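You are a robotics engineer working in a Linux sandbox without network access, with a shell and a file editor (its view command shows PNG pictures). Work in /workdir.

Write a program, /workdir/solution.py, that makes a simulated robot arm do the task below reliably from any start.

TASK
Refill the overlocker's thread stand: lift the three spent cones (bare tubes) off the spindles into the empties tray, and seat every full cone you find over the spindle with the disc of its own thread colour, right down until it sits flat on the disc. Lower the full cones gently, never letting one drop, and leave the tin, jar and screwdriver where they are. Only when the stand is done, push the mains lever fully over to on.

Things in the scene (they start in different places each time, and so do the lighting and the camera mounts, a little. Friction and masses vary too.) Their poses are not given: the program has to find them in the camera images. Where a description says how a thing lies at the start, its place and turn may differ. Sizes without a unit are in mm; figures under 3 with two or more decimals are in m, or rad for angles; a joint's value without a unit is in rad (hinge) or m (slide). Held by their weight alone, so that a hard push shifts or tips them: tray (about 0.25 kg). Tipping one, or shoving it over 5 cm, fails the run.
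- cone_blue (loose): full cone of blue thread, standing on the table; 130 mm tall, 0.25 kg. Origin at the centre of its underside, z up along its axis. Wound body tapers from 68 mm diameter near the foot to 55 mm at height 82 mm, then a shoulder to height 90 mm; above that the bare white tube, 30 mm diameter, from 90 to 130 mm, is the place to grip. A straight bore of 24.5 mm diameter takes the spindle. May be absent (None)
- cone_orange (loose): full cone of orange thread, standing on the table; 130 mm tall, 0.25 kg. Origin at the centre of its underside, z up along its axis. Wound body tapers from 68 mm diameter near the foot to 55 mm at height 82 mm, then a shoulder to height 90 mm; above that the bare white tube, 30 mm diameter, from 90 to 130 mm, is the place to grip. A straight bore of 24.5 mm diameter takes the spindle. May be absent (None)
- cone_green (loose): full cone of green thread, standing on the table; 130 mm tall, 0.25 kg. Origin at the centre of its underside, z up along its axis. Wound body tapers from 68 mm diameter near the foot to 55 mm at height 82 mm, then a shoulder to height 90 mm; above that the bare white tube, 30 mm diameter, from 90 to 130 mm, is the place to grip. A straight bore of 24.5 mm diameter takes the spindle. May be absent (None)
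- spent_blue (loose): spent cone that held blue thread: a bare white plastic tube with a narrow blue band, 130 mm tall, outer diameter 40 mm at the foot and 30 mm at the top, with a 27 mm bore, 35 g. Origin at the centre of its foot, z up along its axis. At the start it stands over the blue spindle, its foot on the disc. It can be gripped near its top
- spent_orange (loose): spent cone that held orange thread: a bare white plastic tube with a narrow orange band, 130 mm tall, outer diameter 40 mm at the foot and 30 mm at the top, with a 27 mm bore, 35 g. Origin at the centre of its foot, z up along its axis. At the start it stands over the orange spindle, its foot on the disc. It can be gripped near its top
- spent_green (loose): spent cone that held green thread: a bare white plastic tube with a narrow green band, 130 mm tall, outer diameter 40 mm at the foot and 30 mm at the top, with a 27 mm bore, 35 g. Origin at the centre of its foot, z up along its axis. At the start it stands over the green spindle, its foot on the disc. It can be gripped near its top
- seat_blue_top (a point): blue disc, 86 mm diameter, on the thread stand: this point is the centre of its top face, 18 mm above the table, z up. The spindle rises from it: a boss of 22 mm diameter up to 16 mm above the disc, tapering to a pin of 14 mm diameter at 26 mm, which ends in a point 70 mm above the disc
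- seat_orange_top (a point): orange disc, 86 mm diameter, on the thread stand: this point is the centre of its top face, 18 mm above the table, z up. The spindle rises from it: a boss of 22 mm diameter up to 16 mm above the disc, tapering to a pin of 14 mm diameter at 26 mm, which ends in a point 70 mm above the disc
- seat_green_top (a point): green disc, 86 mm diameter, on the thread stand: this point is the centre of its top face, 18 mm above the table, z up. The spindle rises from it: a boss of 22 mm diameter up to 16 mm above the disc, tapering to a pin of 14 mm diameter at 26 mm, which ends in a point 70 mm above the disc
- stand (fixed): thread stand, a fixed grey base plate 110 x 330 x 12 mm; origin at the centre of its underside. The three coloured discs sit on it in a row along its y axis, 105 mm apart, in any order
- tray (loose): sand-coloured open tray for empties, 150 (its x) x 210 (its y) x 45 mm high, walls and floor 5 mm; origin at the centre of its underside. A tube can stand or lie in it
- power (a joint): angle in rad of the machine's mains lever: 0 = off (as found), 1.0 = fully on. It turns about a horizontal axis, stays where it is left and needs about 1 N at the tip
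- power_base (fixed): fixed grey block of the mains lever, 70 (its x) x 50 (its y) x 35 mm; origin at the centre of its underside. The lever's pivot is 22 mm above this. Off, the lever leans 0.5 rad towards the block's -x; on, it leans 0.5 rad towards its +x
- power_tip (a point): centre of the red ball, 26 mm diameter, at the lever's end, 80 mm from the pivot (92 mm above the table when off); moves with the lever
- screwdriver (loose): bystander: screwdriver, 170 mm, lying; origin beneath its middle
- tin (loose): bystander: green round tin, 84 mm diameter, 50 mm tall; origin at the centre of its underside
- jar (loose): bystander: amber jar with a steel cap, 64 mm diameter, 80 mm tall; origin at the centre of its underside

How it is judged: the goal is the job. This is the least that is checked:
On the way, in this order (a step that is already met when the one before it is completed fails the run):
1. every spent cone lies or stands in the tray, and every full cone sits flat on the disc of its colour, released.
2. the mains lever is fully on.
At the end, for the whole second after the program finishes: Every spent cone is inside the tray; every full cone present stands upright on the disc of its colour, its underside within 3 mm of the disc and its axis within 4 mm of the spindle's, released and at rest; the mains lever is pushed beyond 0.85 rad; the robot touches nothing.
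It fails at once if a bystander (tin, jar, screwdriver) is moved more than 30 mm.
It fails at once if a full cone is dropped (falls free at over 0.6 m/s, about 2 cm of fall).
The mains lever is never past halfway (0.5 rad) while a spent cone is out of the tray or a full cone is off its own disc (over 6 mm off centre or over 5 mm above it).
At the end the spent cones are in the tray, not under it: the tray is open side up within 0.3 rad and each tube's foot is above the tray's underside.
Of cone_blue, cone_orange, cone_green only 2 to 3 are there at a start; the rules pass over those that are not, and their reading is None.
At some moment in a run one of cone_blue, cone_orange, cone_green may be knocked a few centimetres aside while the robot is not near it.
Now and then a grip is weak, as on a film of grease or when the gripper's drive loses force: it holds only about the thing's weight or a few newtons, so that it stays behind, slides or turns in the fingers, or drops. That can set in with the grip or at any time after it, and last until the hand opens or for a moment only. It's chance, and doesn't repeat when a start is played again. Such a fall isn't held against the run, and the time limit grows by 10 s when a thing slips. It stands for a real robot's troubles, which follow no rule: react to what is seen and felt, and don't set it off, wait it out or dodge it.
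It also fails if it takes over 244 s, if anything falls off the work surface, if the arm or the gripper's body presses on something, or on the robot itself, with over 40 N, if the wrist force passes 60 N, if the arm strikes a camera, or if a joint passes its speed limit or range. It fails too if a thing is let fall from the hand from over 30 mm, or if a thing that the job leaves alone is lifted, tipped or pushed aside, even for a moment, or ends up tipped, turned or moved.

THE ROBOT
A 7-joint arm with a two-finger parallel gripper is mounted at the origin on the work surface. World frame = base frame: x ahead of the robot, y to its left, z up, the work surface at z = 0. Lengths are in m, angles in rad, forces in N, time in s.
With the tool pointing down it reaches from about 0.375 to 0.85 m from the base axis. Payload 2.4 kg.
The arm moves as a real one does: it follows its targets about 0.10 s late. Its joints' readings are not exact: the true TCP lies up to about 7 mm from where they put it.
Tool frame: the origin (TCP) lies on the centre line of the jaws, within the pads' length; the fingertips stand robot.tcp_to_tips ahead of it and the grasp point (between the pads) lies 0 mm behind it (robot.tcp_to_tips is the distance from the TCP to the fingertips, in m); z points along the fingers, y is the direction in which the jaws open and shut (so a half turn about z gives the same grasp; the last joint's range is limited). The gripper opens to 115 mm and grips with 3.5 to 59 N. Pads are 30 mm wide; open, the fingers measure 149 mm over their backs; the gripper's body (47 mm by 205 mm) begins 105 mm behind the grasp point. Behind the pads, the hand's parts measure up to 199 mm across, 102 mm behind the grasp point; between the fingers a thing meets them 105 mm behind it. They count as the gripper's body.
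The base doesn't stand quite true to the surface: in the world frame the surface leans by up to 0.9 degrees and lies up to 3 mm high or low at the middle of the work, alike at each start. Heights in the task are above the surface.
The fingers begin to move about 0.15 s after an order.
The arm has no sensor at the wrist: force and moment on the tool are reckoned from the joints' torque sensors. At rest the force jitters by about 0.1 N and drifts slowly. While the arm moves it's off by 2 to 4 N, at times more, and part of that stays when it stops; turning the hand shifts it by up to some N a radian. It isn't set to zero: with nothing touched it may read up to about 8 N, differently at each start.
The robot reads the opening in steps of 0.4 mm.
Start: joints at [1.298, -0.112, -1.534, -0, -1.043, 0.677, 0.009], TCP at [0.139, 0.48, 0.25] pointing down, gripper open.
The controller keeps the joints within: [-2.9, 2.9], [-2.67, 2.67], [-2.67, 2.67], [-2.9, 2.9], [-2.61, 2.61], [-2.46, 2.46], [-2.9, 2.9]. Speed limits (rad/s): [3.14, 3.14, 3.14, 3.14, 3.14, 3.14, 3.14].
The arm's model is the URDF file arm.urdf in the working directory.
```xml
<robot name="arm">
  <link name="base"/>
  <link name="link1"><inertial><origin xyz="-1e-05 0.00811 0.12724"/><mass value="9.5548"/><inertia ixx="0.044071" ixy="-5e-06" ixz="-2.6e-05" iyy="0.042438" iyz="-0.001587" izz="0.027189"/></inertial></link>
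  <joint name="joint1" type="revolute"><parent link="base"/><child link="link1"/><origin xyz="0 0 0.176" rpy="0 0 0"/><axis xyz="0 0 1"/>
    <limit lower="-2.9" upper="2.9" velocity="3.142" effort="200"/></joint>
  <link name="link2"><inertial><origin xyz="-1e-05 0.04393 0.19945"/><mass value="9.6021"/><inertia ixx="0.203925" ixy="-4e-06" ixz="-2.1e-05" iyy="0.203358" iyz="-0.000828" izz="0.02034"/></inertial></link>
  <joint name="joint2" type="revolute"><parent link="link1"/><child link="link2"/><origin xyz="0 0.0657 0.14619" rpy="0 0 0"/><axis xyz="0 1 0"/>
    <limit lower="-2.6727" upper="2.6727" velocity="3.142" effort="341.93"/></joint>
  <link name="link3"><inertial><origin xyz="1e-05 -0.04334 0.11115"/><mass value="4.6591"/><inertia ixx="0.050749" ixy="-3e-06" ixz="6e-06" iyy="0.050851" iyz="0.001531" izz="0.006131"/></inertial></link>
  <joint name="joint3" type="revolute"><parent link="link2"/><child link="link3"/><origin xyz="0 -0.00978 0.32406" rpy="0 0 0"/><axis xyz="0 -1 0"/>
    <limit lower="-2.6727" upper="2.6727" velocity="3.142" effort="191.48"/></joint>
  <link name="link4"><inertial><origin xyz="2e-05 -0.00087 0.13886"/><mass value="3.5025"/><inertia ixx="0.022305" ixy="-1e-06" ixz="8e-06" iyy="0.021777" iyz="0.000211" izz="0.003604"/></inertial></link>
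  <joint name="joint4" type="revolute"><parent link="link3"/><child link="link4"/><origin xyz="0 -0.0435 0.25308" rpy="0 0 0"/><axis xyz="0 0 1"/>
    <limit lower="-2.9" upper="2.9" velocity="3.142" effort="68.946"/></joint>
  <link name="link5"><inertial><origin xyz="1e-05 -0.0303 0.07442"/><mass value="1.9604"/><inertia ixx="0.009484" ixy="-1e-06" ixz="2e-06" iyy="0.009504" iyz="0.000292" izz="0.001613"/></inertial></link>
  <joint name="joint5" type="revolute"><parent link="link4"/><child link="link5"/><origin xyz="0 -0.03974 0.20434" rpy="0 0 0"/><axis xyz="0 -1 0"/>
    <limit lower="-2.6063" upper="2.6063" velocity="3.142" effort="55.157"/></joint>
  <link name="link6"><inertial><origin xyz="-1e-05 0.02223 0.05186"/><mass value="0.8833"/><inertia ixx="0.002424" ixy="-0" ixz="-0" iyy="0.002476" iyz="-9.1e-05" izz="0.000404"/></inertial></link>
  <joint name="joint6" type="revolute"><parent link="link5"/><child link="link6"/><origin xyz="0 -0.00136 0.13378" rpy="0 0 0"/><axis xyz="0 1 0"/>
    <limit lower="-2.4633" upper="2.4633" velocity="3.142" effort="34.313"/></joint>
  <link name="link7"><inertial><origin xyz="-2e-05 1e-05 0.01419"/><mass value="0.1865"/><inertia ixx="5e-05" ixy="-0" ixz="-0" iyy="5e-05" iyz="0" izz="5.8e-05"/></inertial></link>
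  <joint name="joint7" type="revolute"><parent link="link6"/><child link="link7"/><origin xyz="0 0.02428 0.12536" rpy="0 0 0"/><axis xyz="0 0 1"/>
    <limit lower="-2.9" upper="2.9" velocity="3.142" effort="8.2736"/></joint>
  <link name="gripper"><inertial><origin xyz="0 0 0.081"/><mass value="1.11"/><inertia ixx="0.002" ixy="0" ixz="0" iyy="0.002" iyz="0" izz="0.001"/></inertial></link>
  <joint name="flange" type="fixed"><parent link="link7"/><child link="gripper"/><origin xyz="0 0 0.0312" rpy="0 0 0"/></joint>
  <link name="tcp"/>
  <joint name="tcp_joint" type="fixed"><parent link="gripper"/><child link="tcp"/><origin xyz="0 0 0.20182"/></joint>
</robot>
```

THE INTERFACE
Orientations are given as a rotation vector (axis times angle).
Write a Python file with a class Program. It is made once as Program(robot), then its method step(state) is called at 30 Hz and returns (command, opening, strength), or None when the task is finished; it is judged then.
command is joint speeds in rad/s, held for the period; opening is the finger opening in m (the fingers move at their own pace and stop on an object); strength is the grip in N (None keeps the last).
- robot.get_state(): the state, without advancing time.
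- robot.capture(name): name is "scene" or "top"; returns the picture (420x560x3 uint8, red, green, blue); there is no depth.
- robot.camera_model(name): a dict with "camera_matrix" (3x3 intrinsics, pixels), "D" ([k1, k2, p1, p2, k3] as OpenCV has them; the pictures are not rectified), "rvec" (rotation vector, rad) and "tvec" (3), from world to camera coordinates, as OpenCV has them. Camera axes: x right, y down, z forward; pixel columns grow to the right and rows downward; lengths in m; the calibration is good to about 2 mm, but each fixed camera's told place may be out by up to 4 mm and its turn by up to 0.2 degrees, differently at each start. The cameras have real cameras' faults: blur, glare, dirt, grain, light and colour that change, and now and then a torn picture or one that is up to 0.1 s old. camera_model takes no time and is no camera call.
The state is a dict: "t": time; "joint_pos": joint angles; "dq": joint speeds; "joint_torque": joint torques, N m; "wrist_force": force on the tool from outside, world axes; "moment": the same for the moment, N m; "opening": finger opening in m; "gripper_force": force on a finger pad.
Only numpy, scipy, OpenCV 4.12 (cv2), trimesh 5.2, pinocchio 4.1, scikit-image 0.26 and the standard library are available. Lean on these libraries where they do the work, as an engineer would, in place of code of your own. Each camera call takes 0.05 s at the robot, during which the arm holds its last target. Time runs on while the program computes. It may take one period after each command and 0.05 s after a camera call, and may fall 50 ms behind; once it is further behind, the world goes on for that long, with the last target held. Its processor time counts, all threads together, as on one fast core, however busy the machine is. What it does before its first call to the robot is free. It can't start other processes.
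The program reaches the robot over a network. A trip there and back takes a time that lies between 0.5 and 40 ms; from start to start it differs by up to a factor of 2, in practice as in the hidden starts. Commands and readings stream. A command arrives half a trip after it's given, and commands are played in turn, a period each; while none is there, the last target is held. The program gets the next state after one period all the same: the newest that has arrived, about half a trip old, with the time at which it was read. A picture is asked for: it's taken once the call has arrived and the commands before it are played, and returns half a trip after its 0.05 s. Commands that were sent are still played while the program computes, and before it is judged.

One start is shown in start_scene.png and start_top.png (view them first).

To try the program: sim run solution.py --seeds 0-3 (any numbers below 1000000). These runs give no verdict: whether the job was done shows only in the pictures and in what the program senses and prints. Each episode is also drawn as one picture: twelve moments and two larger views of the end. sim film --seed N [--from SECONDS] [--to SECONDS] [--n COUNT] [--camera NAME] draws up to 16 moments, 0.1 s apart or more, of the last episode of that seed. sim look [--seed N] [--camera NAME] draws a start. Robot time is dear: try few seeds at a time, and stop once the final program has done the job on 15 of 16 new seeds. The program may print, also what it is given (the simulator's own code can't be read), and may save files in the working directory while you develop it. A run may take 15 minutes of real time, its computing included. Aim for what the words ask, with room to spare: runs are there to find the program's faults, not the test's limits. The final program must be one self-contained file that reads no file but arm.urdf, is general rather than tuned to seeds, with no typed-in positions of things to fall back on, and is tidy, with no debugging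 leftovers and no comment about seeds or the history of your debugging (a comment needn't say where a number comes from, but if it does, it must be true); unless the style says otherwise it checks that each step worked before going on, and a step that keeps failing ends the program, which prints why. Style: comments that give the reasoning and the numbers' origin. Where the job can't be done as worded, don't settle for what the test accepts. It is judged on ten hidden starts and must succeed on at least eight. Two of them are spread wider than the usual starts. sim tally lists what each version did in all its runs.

View /workdir/start_scene.png

View /workdir/start_top.png

```bash
cd /workdir; ls -la; sim --help; sim run --help; sim look --help; sim film --help; nproc; python3 -c "import matplotlib; print('mpl')"
```

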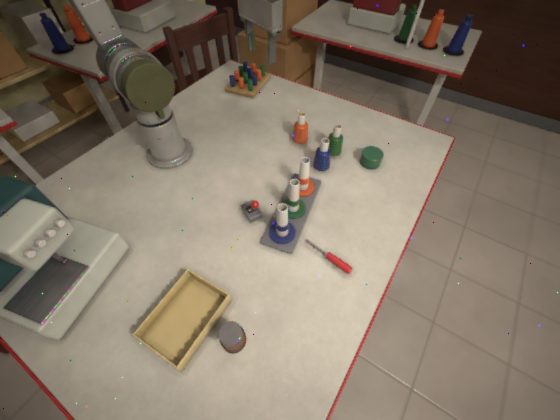

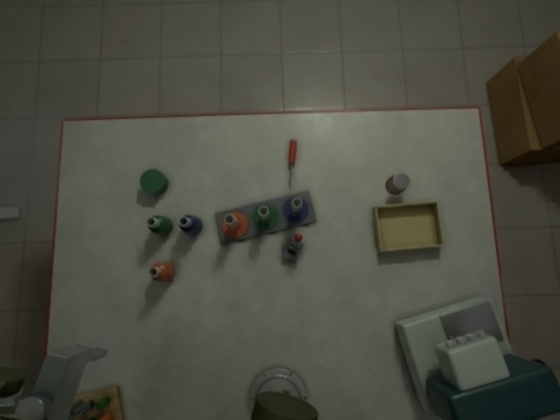

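```text
total 472
drwxr-xr-x  3 agent agent   4096 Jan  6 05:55 .
drwxr-xr-x 23 root  root    4096 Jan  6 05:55 ..
-rw-r--r--  1 agent agent   3492 Jan  1  1970 arm.urdf
drwxr-xr-x  2 agent agent   4096 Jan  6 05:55 pics
-rw-r--r--  1 agent agent 250858 Jan  1  1970 start_scene.png
-rw-r--r--  1 agent agent 210760 Jan  1  1970 start_top.png
usage: sim [-h] {run,look,film,tally} ...

positional arguments:
  {run,look,film,tally}

options:
  -h, --help            show this help message and exit
usage: sim run [-h] [--seeds SEEDS] [--film] program

positional arguments:
  program

options:
  -h, --help     show this help message and exit
  --seeds SEEDS
  --film
usage: sim look [-h] [--seed SEED] [--camera CAMERA]

options:
  -h, --help       show this help message and exit
  --seed SEED
  --camera CAMERA
usage: sim film [-h] [--seed SEED] [--from START] [--to STOP] [--n N]
                [--camera CAMERA]

options:
  -h, --help       show this help message and exit
  --seed SEED
  --from START
  --to STOP
  --n N
  --camera CAMERA
4
Traceback (most recent call last):
  File "<string>", line 1, in <module>
    import matplotlib; print('mpl')
    ^^^^^^^^^^^^^^^^^
ModuleNotFoundError: No module named 'matplotlib'
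```

```bash
cd /workdir; mkdir -p dev data; cat > dev/grab.py <<'E'
import numpy as np, pickle, time, os, glob
class Program:
    def __init__(s, robot):
        s.r=robot
    def step(s, st):
        r=s.r
        d={'st':st,'tips':r.tcp_to_tips}
        for n in ('scene','top'):
            d[n+'_m']=r.camera_model(n)
            d[n]=[r.capture(n) for _ in range(7)]
        print(st, r.tcp_to_tips, d['scene_m'], d['top_m'], r.get_state()['t'], [a for a in dir(r) if a[0]!='_'])
        k=len(glob.glob('data/g*.pkl'))
        pickle.dump(d,open('data/g_%.5f.pkl'%d['top_m']['tvec'][0],'wb'))
        return None
E
time sim run dev/grab.py --seeds 0-1; ls data pics; time sim look --seed 2; sim tally
```

```text
seed 0: ran (2.3 s)
  peaks (forces smoothed over 0.04 s; joint_speed as a share of its limit): {'wrist_N': 1.18, 'joint_speed': 0.01}
  printed:
    {'t': 0.0, 'joint_pos': array([ 1.29773869e+00, -1.06821922e-01, -1.54421776e+00,  1.35943791e-03,
           -1.04543811e+00,  6.76808060e-01,  8.85335067e-03]), 'dq': array([-0.00405062,  0.01914586, -0.02768814,  0.00374639, -0.01030707,
            0.00574995,  0.00017832]), 'joint_torque': array([  0.42874007, -33.74773226,  39.43832199,  -1.39384843,
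             2.33703185,   0.51197668,   0.10069333]), 'wrist_force': array([ 1.30573331,  1.05983966, -1.68274879]), 'moment': array([ 0.22426485, -0.15635502,  0.07471633]), 'gripper_force': 0.0, 'opening': 0.11544} 0.011 {'camera_matrix': array([[288.32222222,   0.        , 279.5       ],
           [  0.        , 288.32222222, 209.5       ],
           [  0.        ,   0.        ,   1.        ]]), 'D': array([-0.0091,  0.0116,  0.    ,  0.    ,  0.    ]), 'rvec': array([ 2.4446457 ,  0.67473732, -0.21979656]), 'tvec': array([-0.47761247, -0.21733179,  1.18827322])} {'camera_matrix': array([[372.89,   0.  , 279.5 ],
           [  0.  , 372.89, 209.5 ],
           [  0.  ,   0.  ,   1.  ]]), 'D': array([-0.05,  0.06,  0.  ,  0.  ,  0.  ]), 'rvec': array([ 2.13012035, -2.14064648,  0.19910972]), 'tvec': array([-0.04037437,  0.59074877,  1.14781922])} 0.9917 ['PlanningError', 'camera_model', 'capture', 'get_state', 'tcp_to_tips']
seed 1: ran (2.44 s)
  peaks (forces smoothed over 0.04 s; joint_speed as a share of its limit): {'wrist_N': 1.18, 'joint_speed': 0.01}
  printed:
    {'t': 0.0, 'joint_pos': array([ 1.29777210e+00, -1.06791306e-01, -1.54426435e+00,  1.32618471e-03,
           -1.04542867e+00,  6.76896424e-01,  8.78731896e-03]), 'dq': array([-0.00383512,  0.01969316, -0.02487652,  0.00502128, -0.01012208,
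            0.00463134,  0.00060052]), 'joint_torque': array([  0.12377729, -32.97706338,  39.76021334,  -1.58118102,
             3.42984903,  -0.28842385,   0.09759546]), 'wrist_force': array([-0.24271019, -2.04404922, -0.46180907]), 'moment': array([-0.01409022, -0.0235653 ,  0.0776012 ]), 'gripper_force': 0.0, 'opening': 0.11544} 0.011 {'camera_matrix': array([[288.32222222,   0.        , 279.5       ],
           [  0.        , 288.32222222, 209.5       ],
           [  0.        ,   0.        ,   1.        ]]), 'D': array([-0.0091,  0.0116,  0.    ,  0.    ,  0.    ]), 'rvec': array([ 2.40303345,  0.64367398, -0.21906628]), 'tvec': array([-0.48755826, -0.19477911,  1.17400173])} {'camera_matrix': array([[372.89,   0.  , 279.5 ],
           [  0.  , 372.89, 209.5 ],
           [  0.  ,   0.  ,   1.  ]]), 'D': array([-0.05,  0.06,  0.  ,  0.  ,  0.  ]), 'rvec': array([ 2.10851209, -2.14979978,  0.20332883]), 'tvec': array([-0.0192149 ,  0.58958088,  1.16808386])} 1.125 ['PlanningError', 'camera_model', 'capture', 'get_state', 'tcp_to_tips']
2 run
data:
g_-0.01921.pkl
g_-0.04037.pkl

pics:
picture: /workdir/pics/look_1.png
version 1, dev/grab.py: 2 runs, on seeds 0-1; peak wrist force 1 N, highest fall 0 mm, largest shift of a thing to be left alone 0 mm
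The program as it stands hasn't run.

real	0m12.272s
user	0m0.043s
sys	0m0.009s

real	0m3.599s
user	0m0.050s
sys	0m0.007s
```

View /workdir/pics/look_1.png

```bash
cd /workdir; cat > dev/v.py <<'E'
import pickle,glob,cv2,numpy as np
for i,f in enumerate(sorted(glob.glob('data/g*.pkl'))):
    d=pickle.load(open(f,'rb'))
    out=[]
    for n,box in (('scene',(200,90,400,300)),('top',(120,120,320,330))):
        m=d[n+'_m']; R=cv2.Rodrigues(m['rvec'])[0]; print(n,-R.T@m['tvec'],R[2])
        a=np.median(np.array(d[n]),0).astype(np.uint8)
        out.append(np.vstack([cv2.resize(im[box[1]:box[3],box[0]:box[2],::-1],None,fx=3.5,fy=3.5,interpolation=cv2.INTER_CUBIC) for im in (d[n][0],a)]))
    cv2.imwrite('pics/z%d.png'%i,np.hstack(out))
E
python3 dev/v.py; python3 -c "
import cv2;print(cv2.imread('pics/look_1.png').shape)"
```

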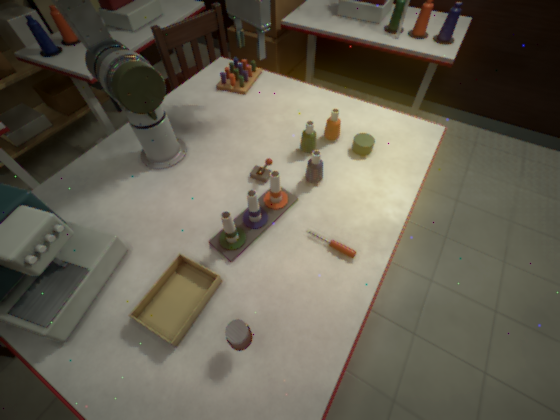

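```text
scene [ 0.8592389  -0.51984661  0.80336794] [-0.30668481  0.53720104 -0.78572226]
top [ 0.36724    -0.01898284  1.25585396] [ 0.18153048 -0.00954079 -0.98333904]
scene [ 0.85724053 -0.49751301  0.83961866] [-0.30034349  0.49728219 -0.81394362]
top [ 0.38231607 -0.02900894  1.23332723] [ 0.17356251 -0.01190022 -0.98475095]
(420, 560, 3)
```

View /workdir/pics/z0.png

View /workdir/pics/z1.png

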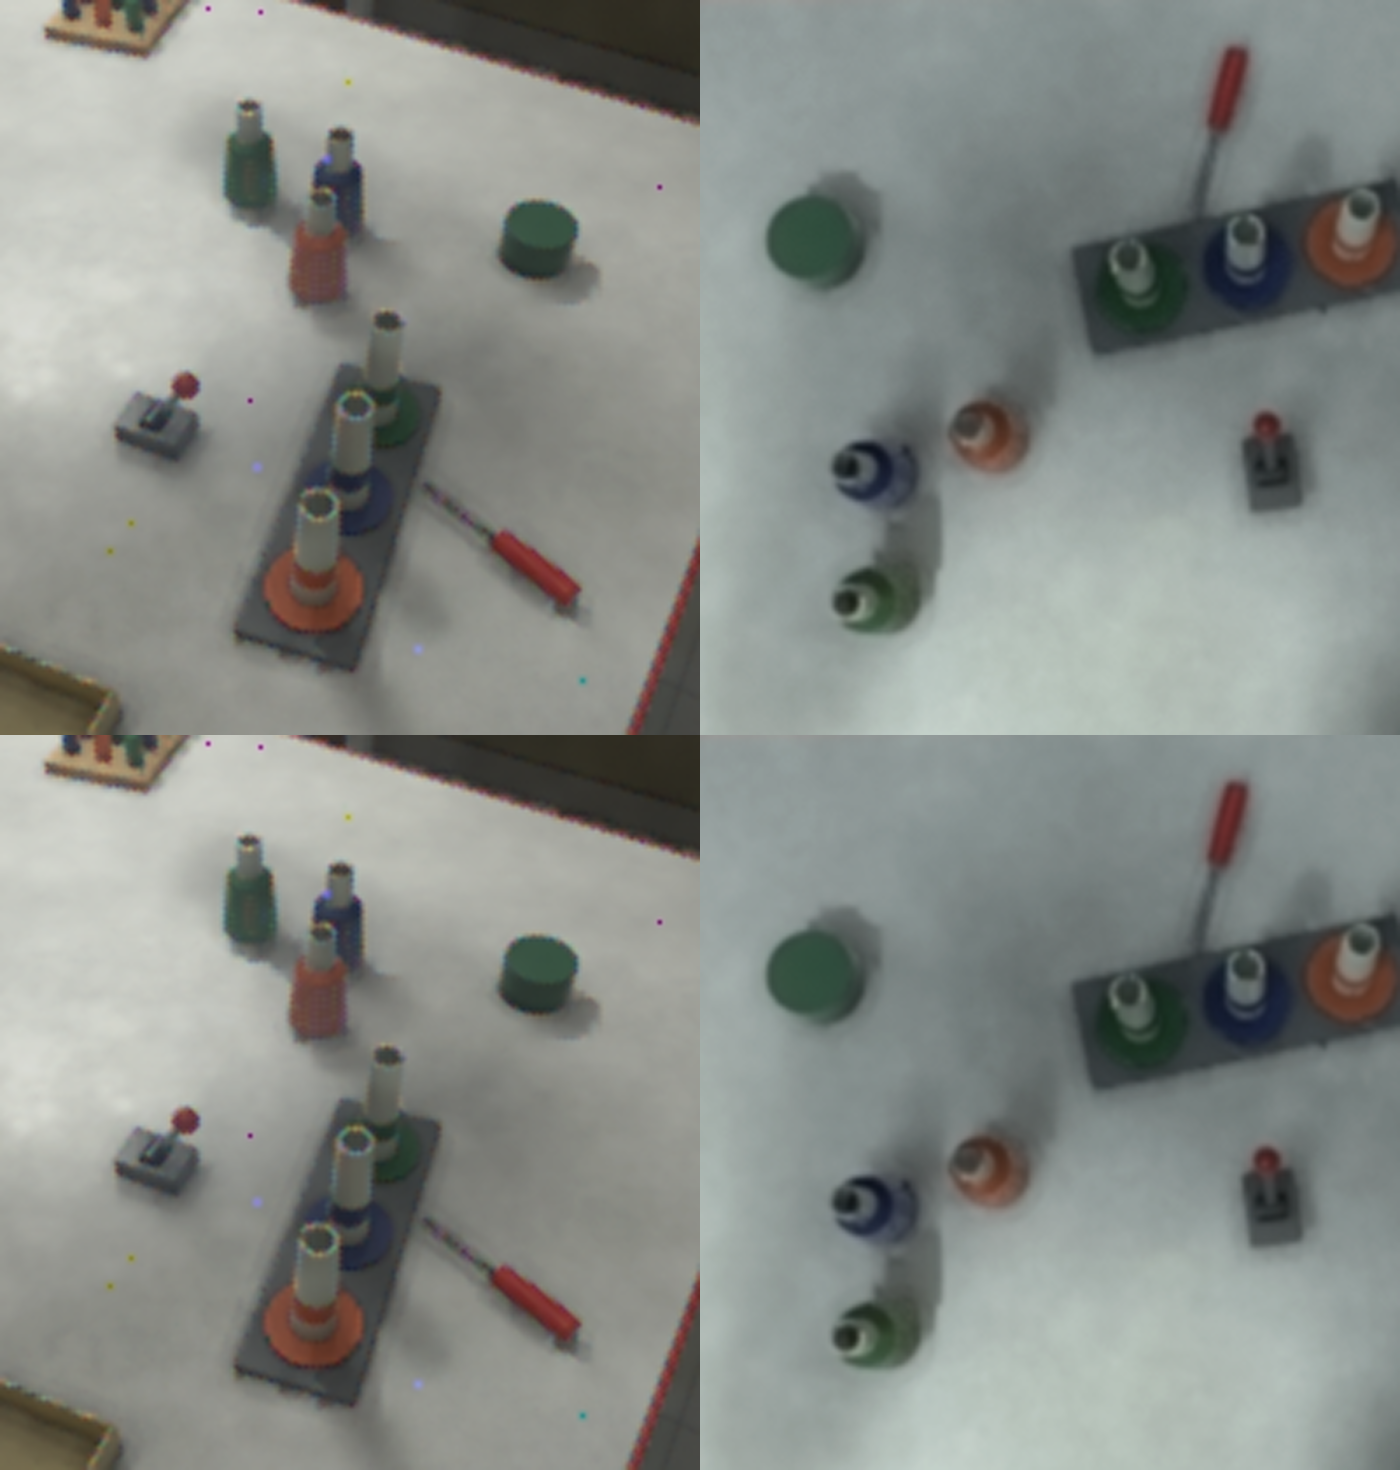

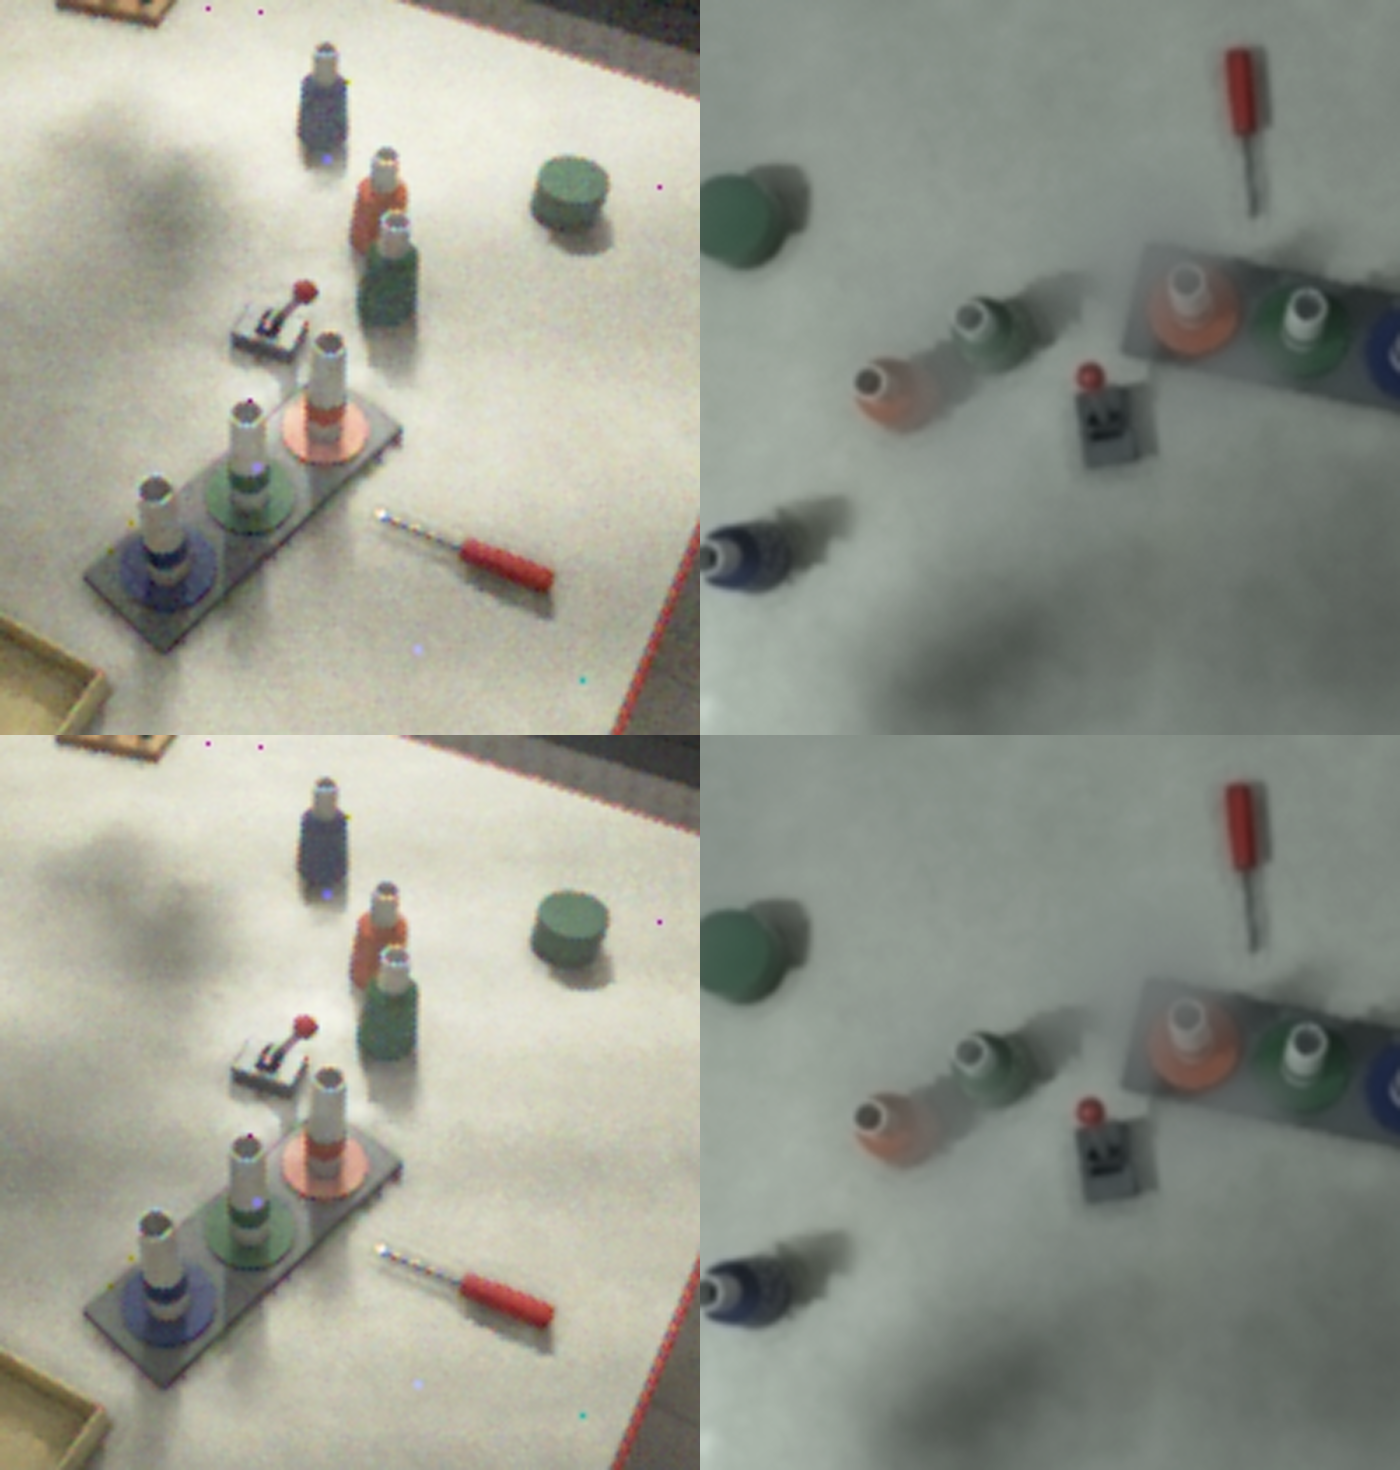

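```bash
cd /workdir; sed -i 's/range(7)/range(3)/; s/^        print(st.*$/        print("g_%.5f"%d["top_m"]["tvec"][0])/' dev/grab.py; time sim run dev/grab.py --seeds 2-31 > data/grab.log; grep -c ran data/grab.log
cat > dev/data.py <<'E'
import pickle,re,numpy as np
def load():
    names={0:'g_-0.04037',1:'g_-0.01921'}
    t=open('/workdir/data/grab.log').read()
    for s,n in re.findall(r'seed (\d+):.*?(g_-?[\d.]+)',t,re.S): names[int(s)]=n
    return {s:pickle.load(open('/workdir/data/%s.pkl'%n,'rb')) for s,n in names.items()}
E
cat > dev/v.py <<'E'
import cv2,numpy as np
from data import load
D=load()
for n,box in (('top',(70,100,490,330)),('scene',(90,60,430,400))):
  for h in (0,1):
    ims=[]
    for s in range(h*16,h*16+16):
        im=np.median(np.array(D[s][n]),0).astype(np.uint8)[box[1]:box[3],box[0]:box[2],::-1].copy()
        cv2.putText(im,str(s),(5,20),0,.6,(0,255,255),2); ims.append(im)
    cv2.imwrite('pics/m_%s%d.png'%(n,h),np.vstack([np.hstack(ims[i:i+4]) for i in range(0,16,4)]))
E
python3 dev/v.py
```

```text
30

real	1m5.311s
user	0m0.043s
sys	0m0.011s
```

View /workdir/pics/m_top0.png

View /workdir/pics/m_top1.png

View /workdir/pics/m_scene0.png

View /workdir/pics/m_scene1.png

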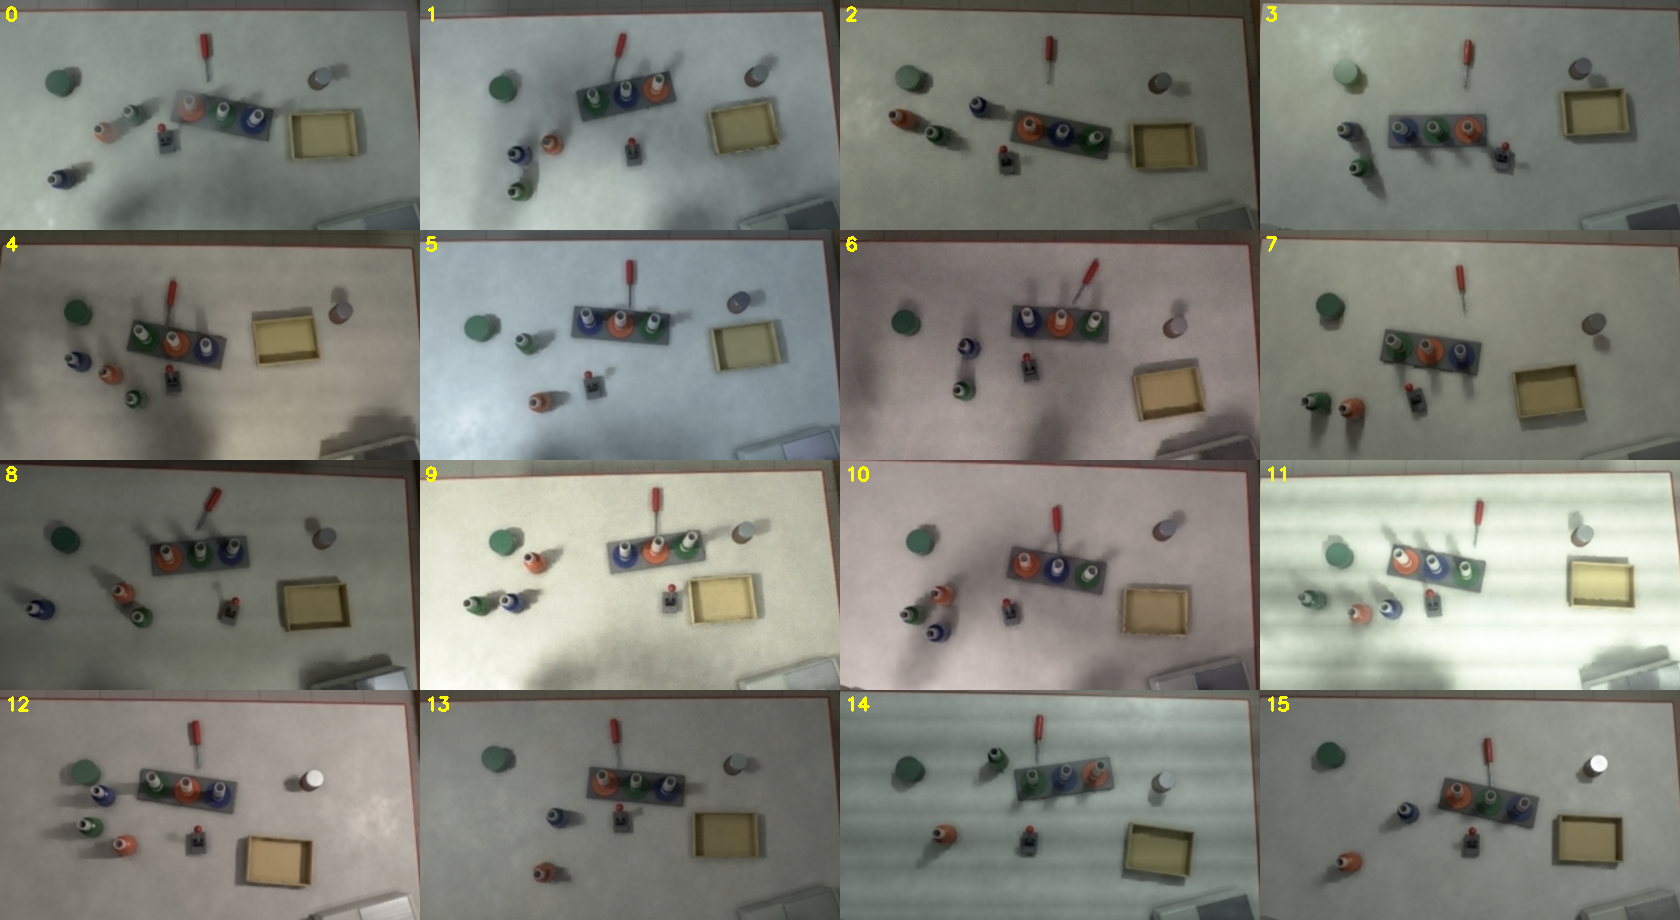

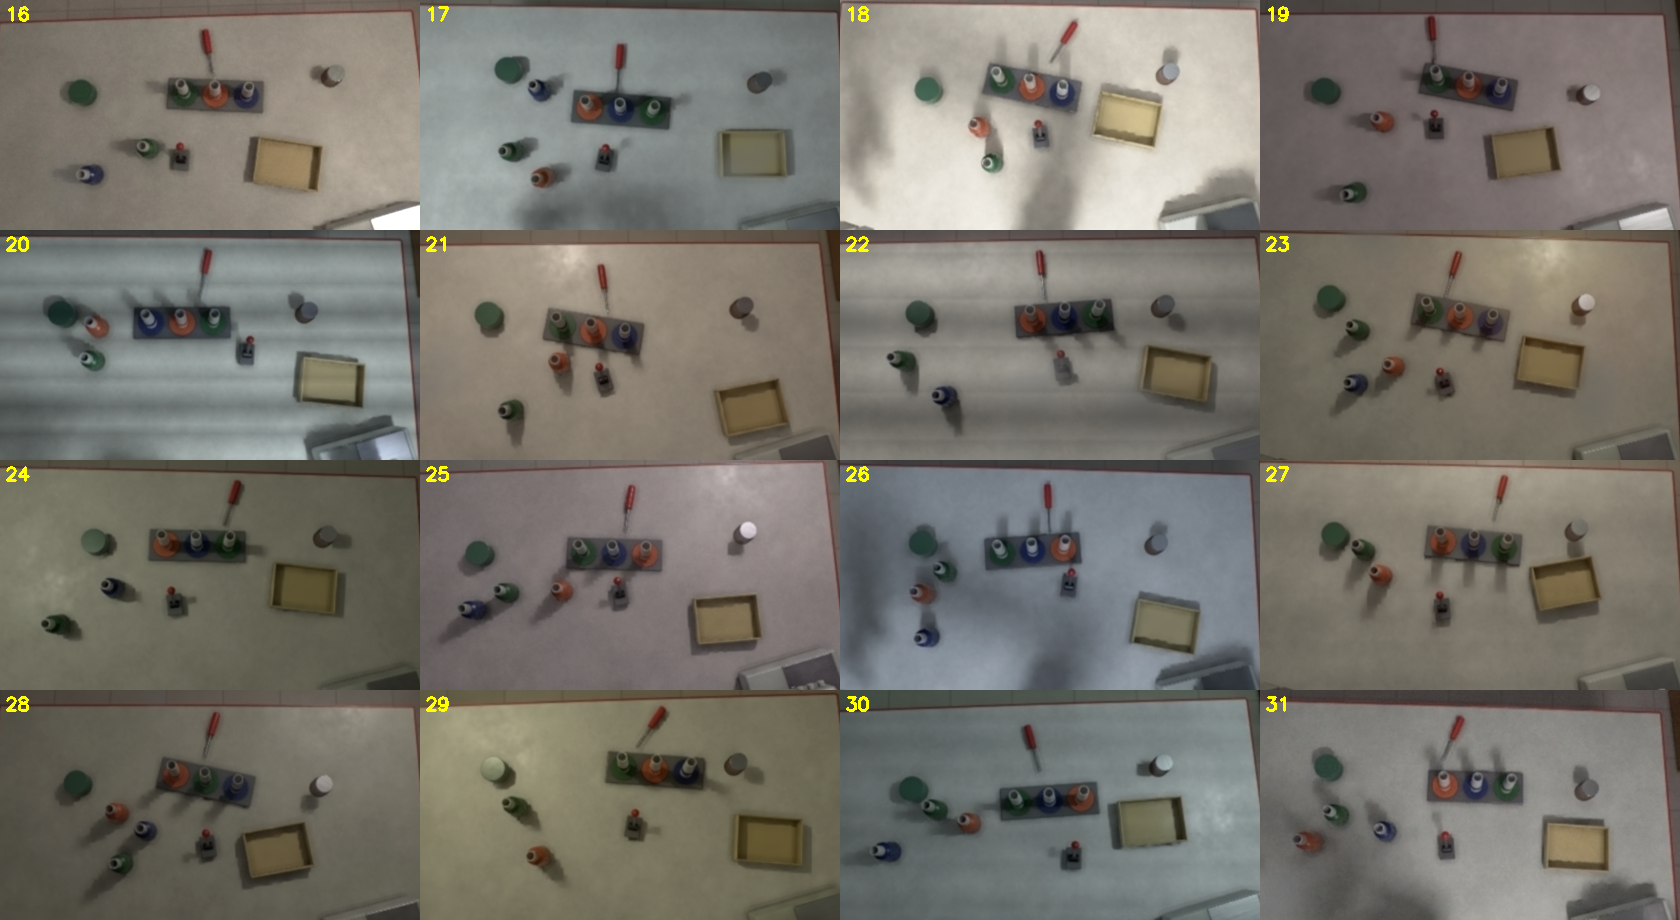

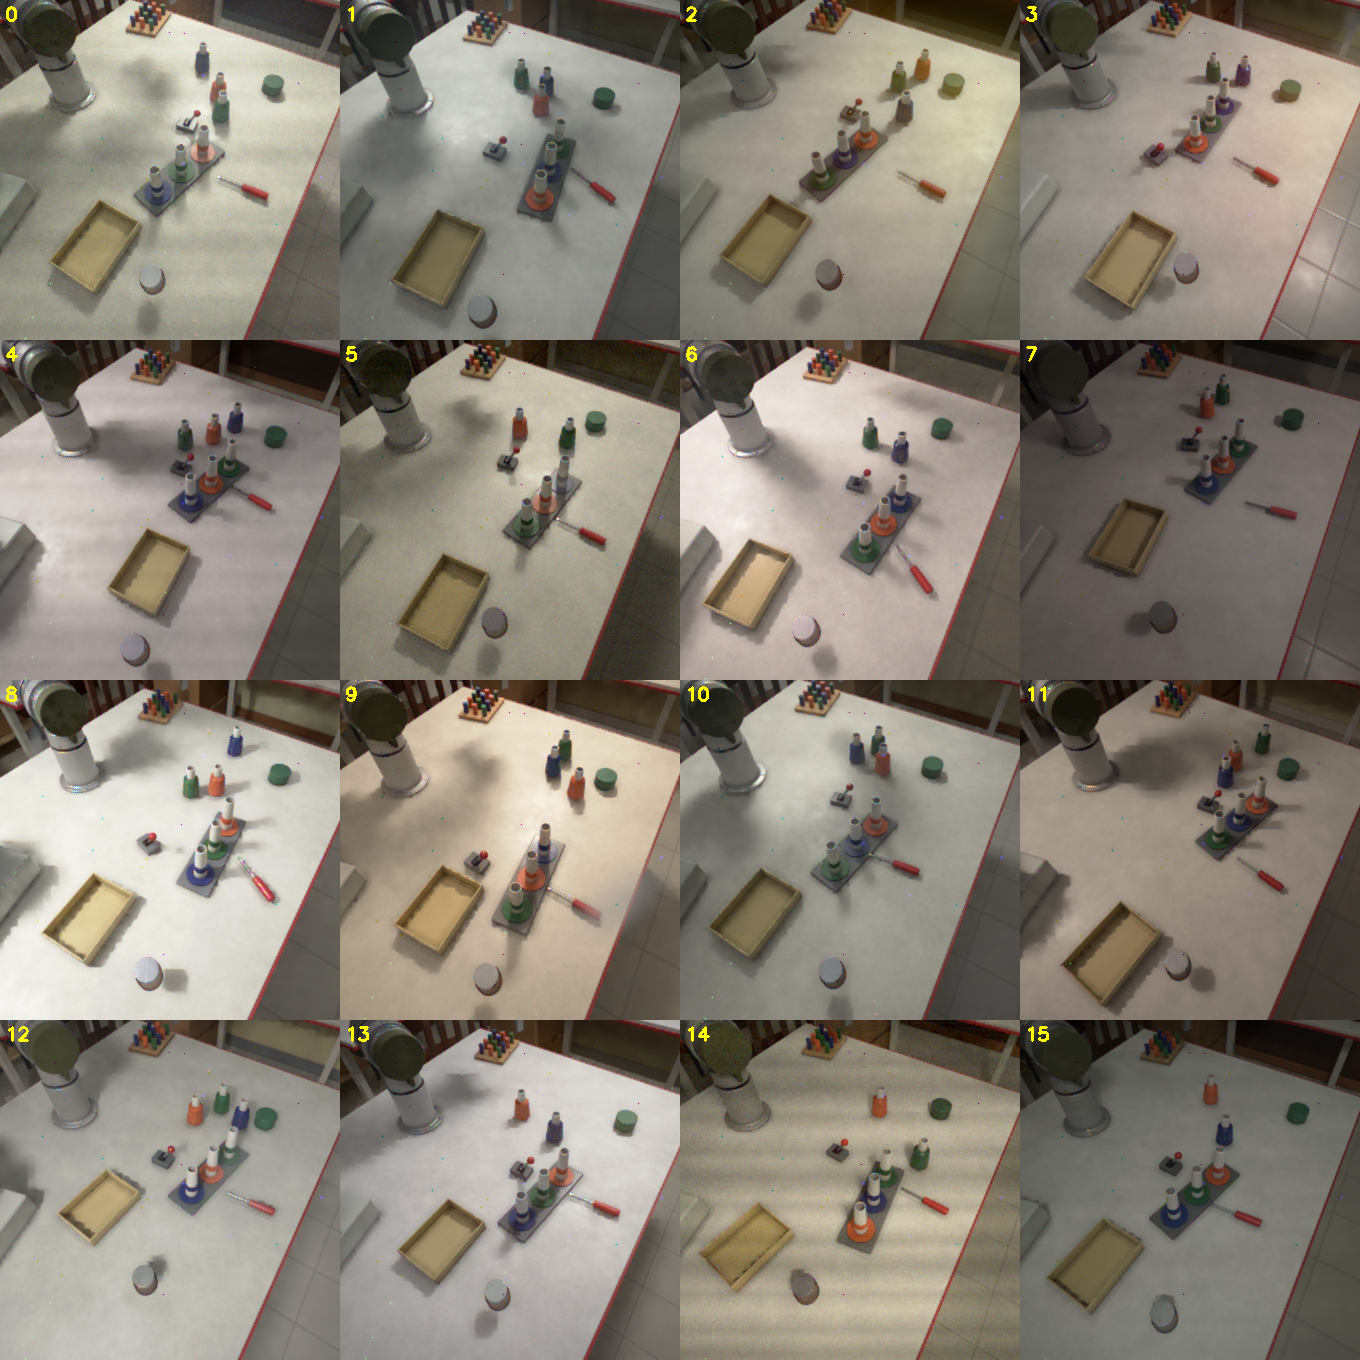

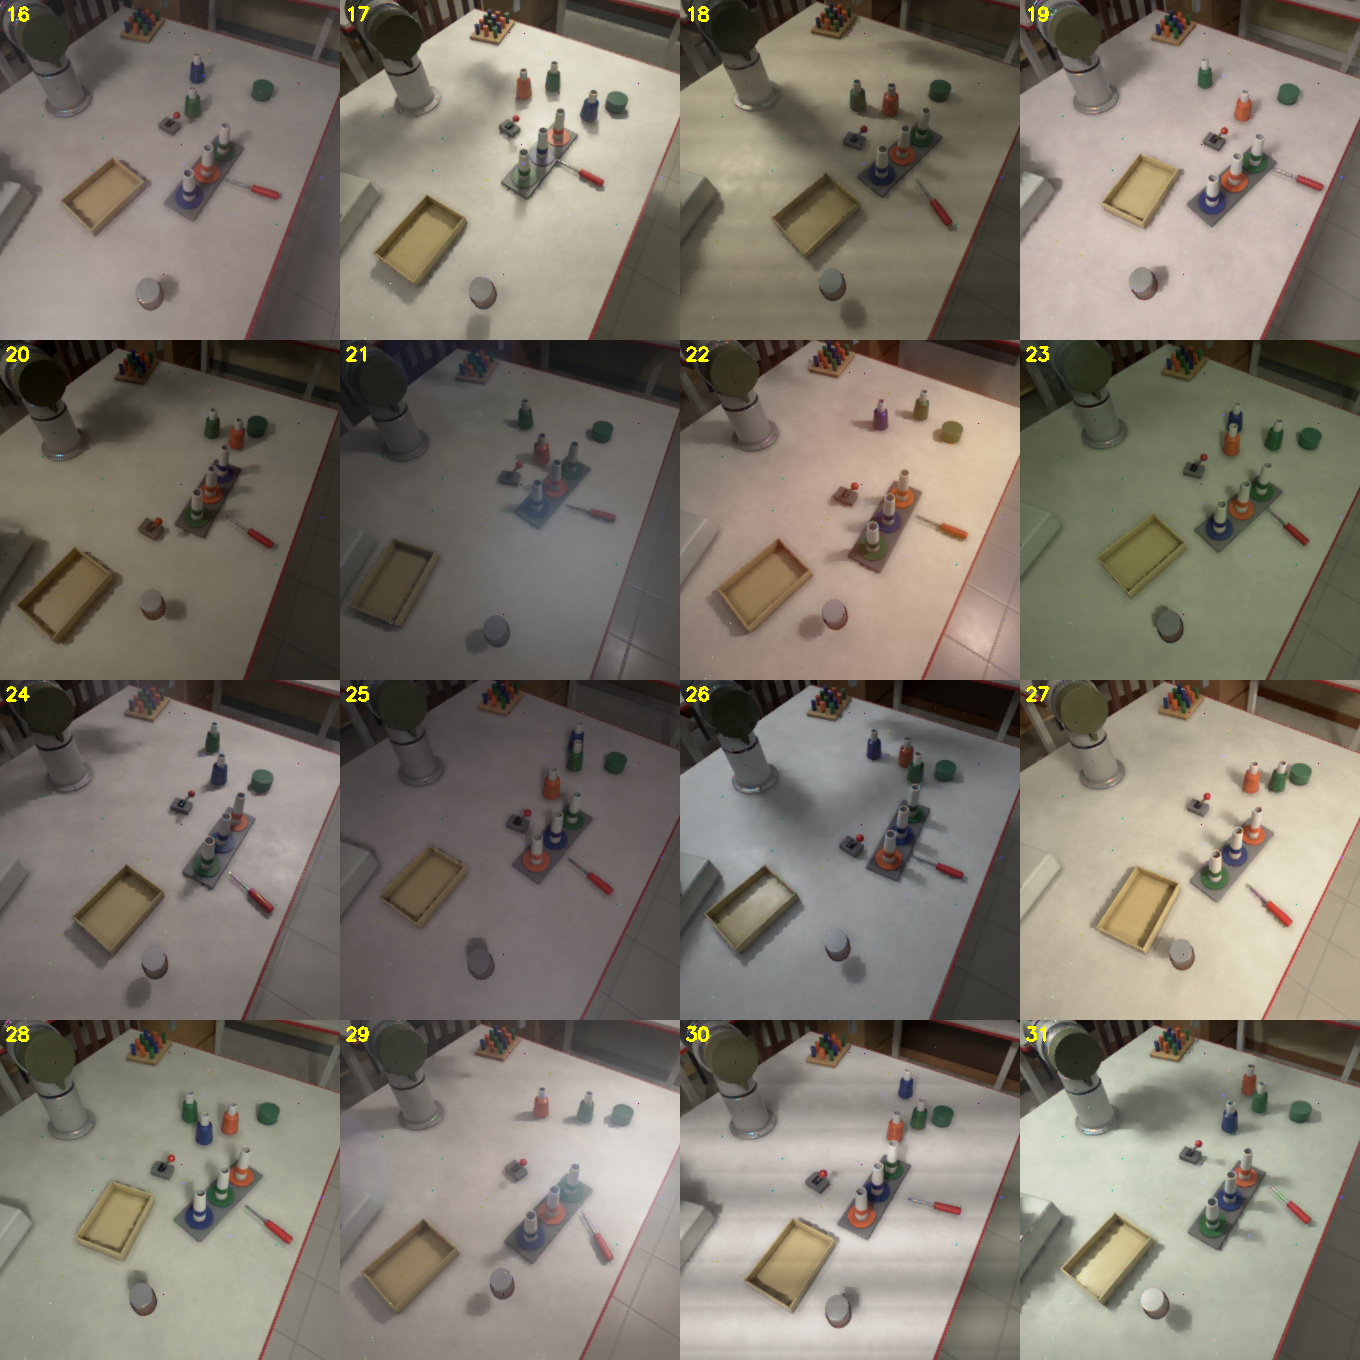

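```bash
cd /workdir; cat > dev/n.py <<'E'
import cv2,numpy as np,time
from data import load
D=load()
def relative(img):
    img=img.astype(np.float32)+2
    small=cv2.resize(img,None,fx=.25,fy=.25,interpolation=cv2.INTER_AREA)
    rough=cv2.medianBlur(np.clip(small,1,255).astype(np.uint8),31).astype(np.float32)
    table=rough
    for _ in range(2):
        q=small/table; lum=q.mean(2)
        bare=((np.ptp(q,axis=2)<0.09*lum)&(lum>0.72)&(lum<1.5)).astype(np.uint8)
        w=cv2.erode(bare,np.ones((3,3),np.uint8)).astype(np.float32)[...,None]
        num=0.0005*rough; den=0.0005
        for s,k in ((2.5,1),(8,.03)):
            num=num+k*cv2.GaussianBlur(small*w,(0,0),s); den=den+k*cv2.GaussianBlur(w,(0,0),s)[...,None]
        table=num/den
    return img/cv2.resize(table,img.shape[1::-1],interpolation=cv2.INTER_LINEAR)
if __name__=='__main__':
  for n,box in (('top',(70,100,490,330)),('scene',(90,60,430,400))):
    ims=[]
    for s in (0,2,3,5,7,9,11,14,17,20,21,22,23,26,29,30):
        t=time.time();q=relative(np.median(np.array(D[s][n]),0));t=time.time()-t
        im=np.clip(q*190,0,255).astype(np.uint8)[box[1]:box[3],box[0]:box[2],::-1].copy()
        cv2.putText(im,str(s),(5,20),0,.6,(0,255,255),2); ims.append(im)
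    cv2.imwrite('pics/m_%s0.png'%(n),np.vstack([np.hstack(ims[i:i+4]) for i in range(0,16,4)]));print(t)
E
python3 dev/n.py
```

View /workdir/pics/m_top0.png

View /workdir/pics/m_scene0.png

```text
0.03203773498535156
0.03214454650878906
```

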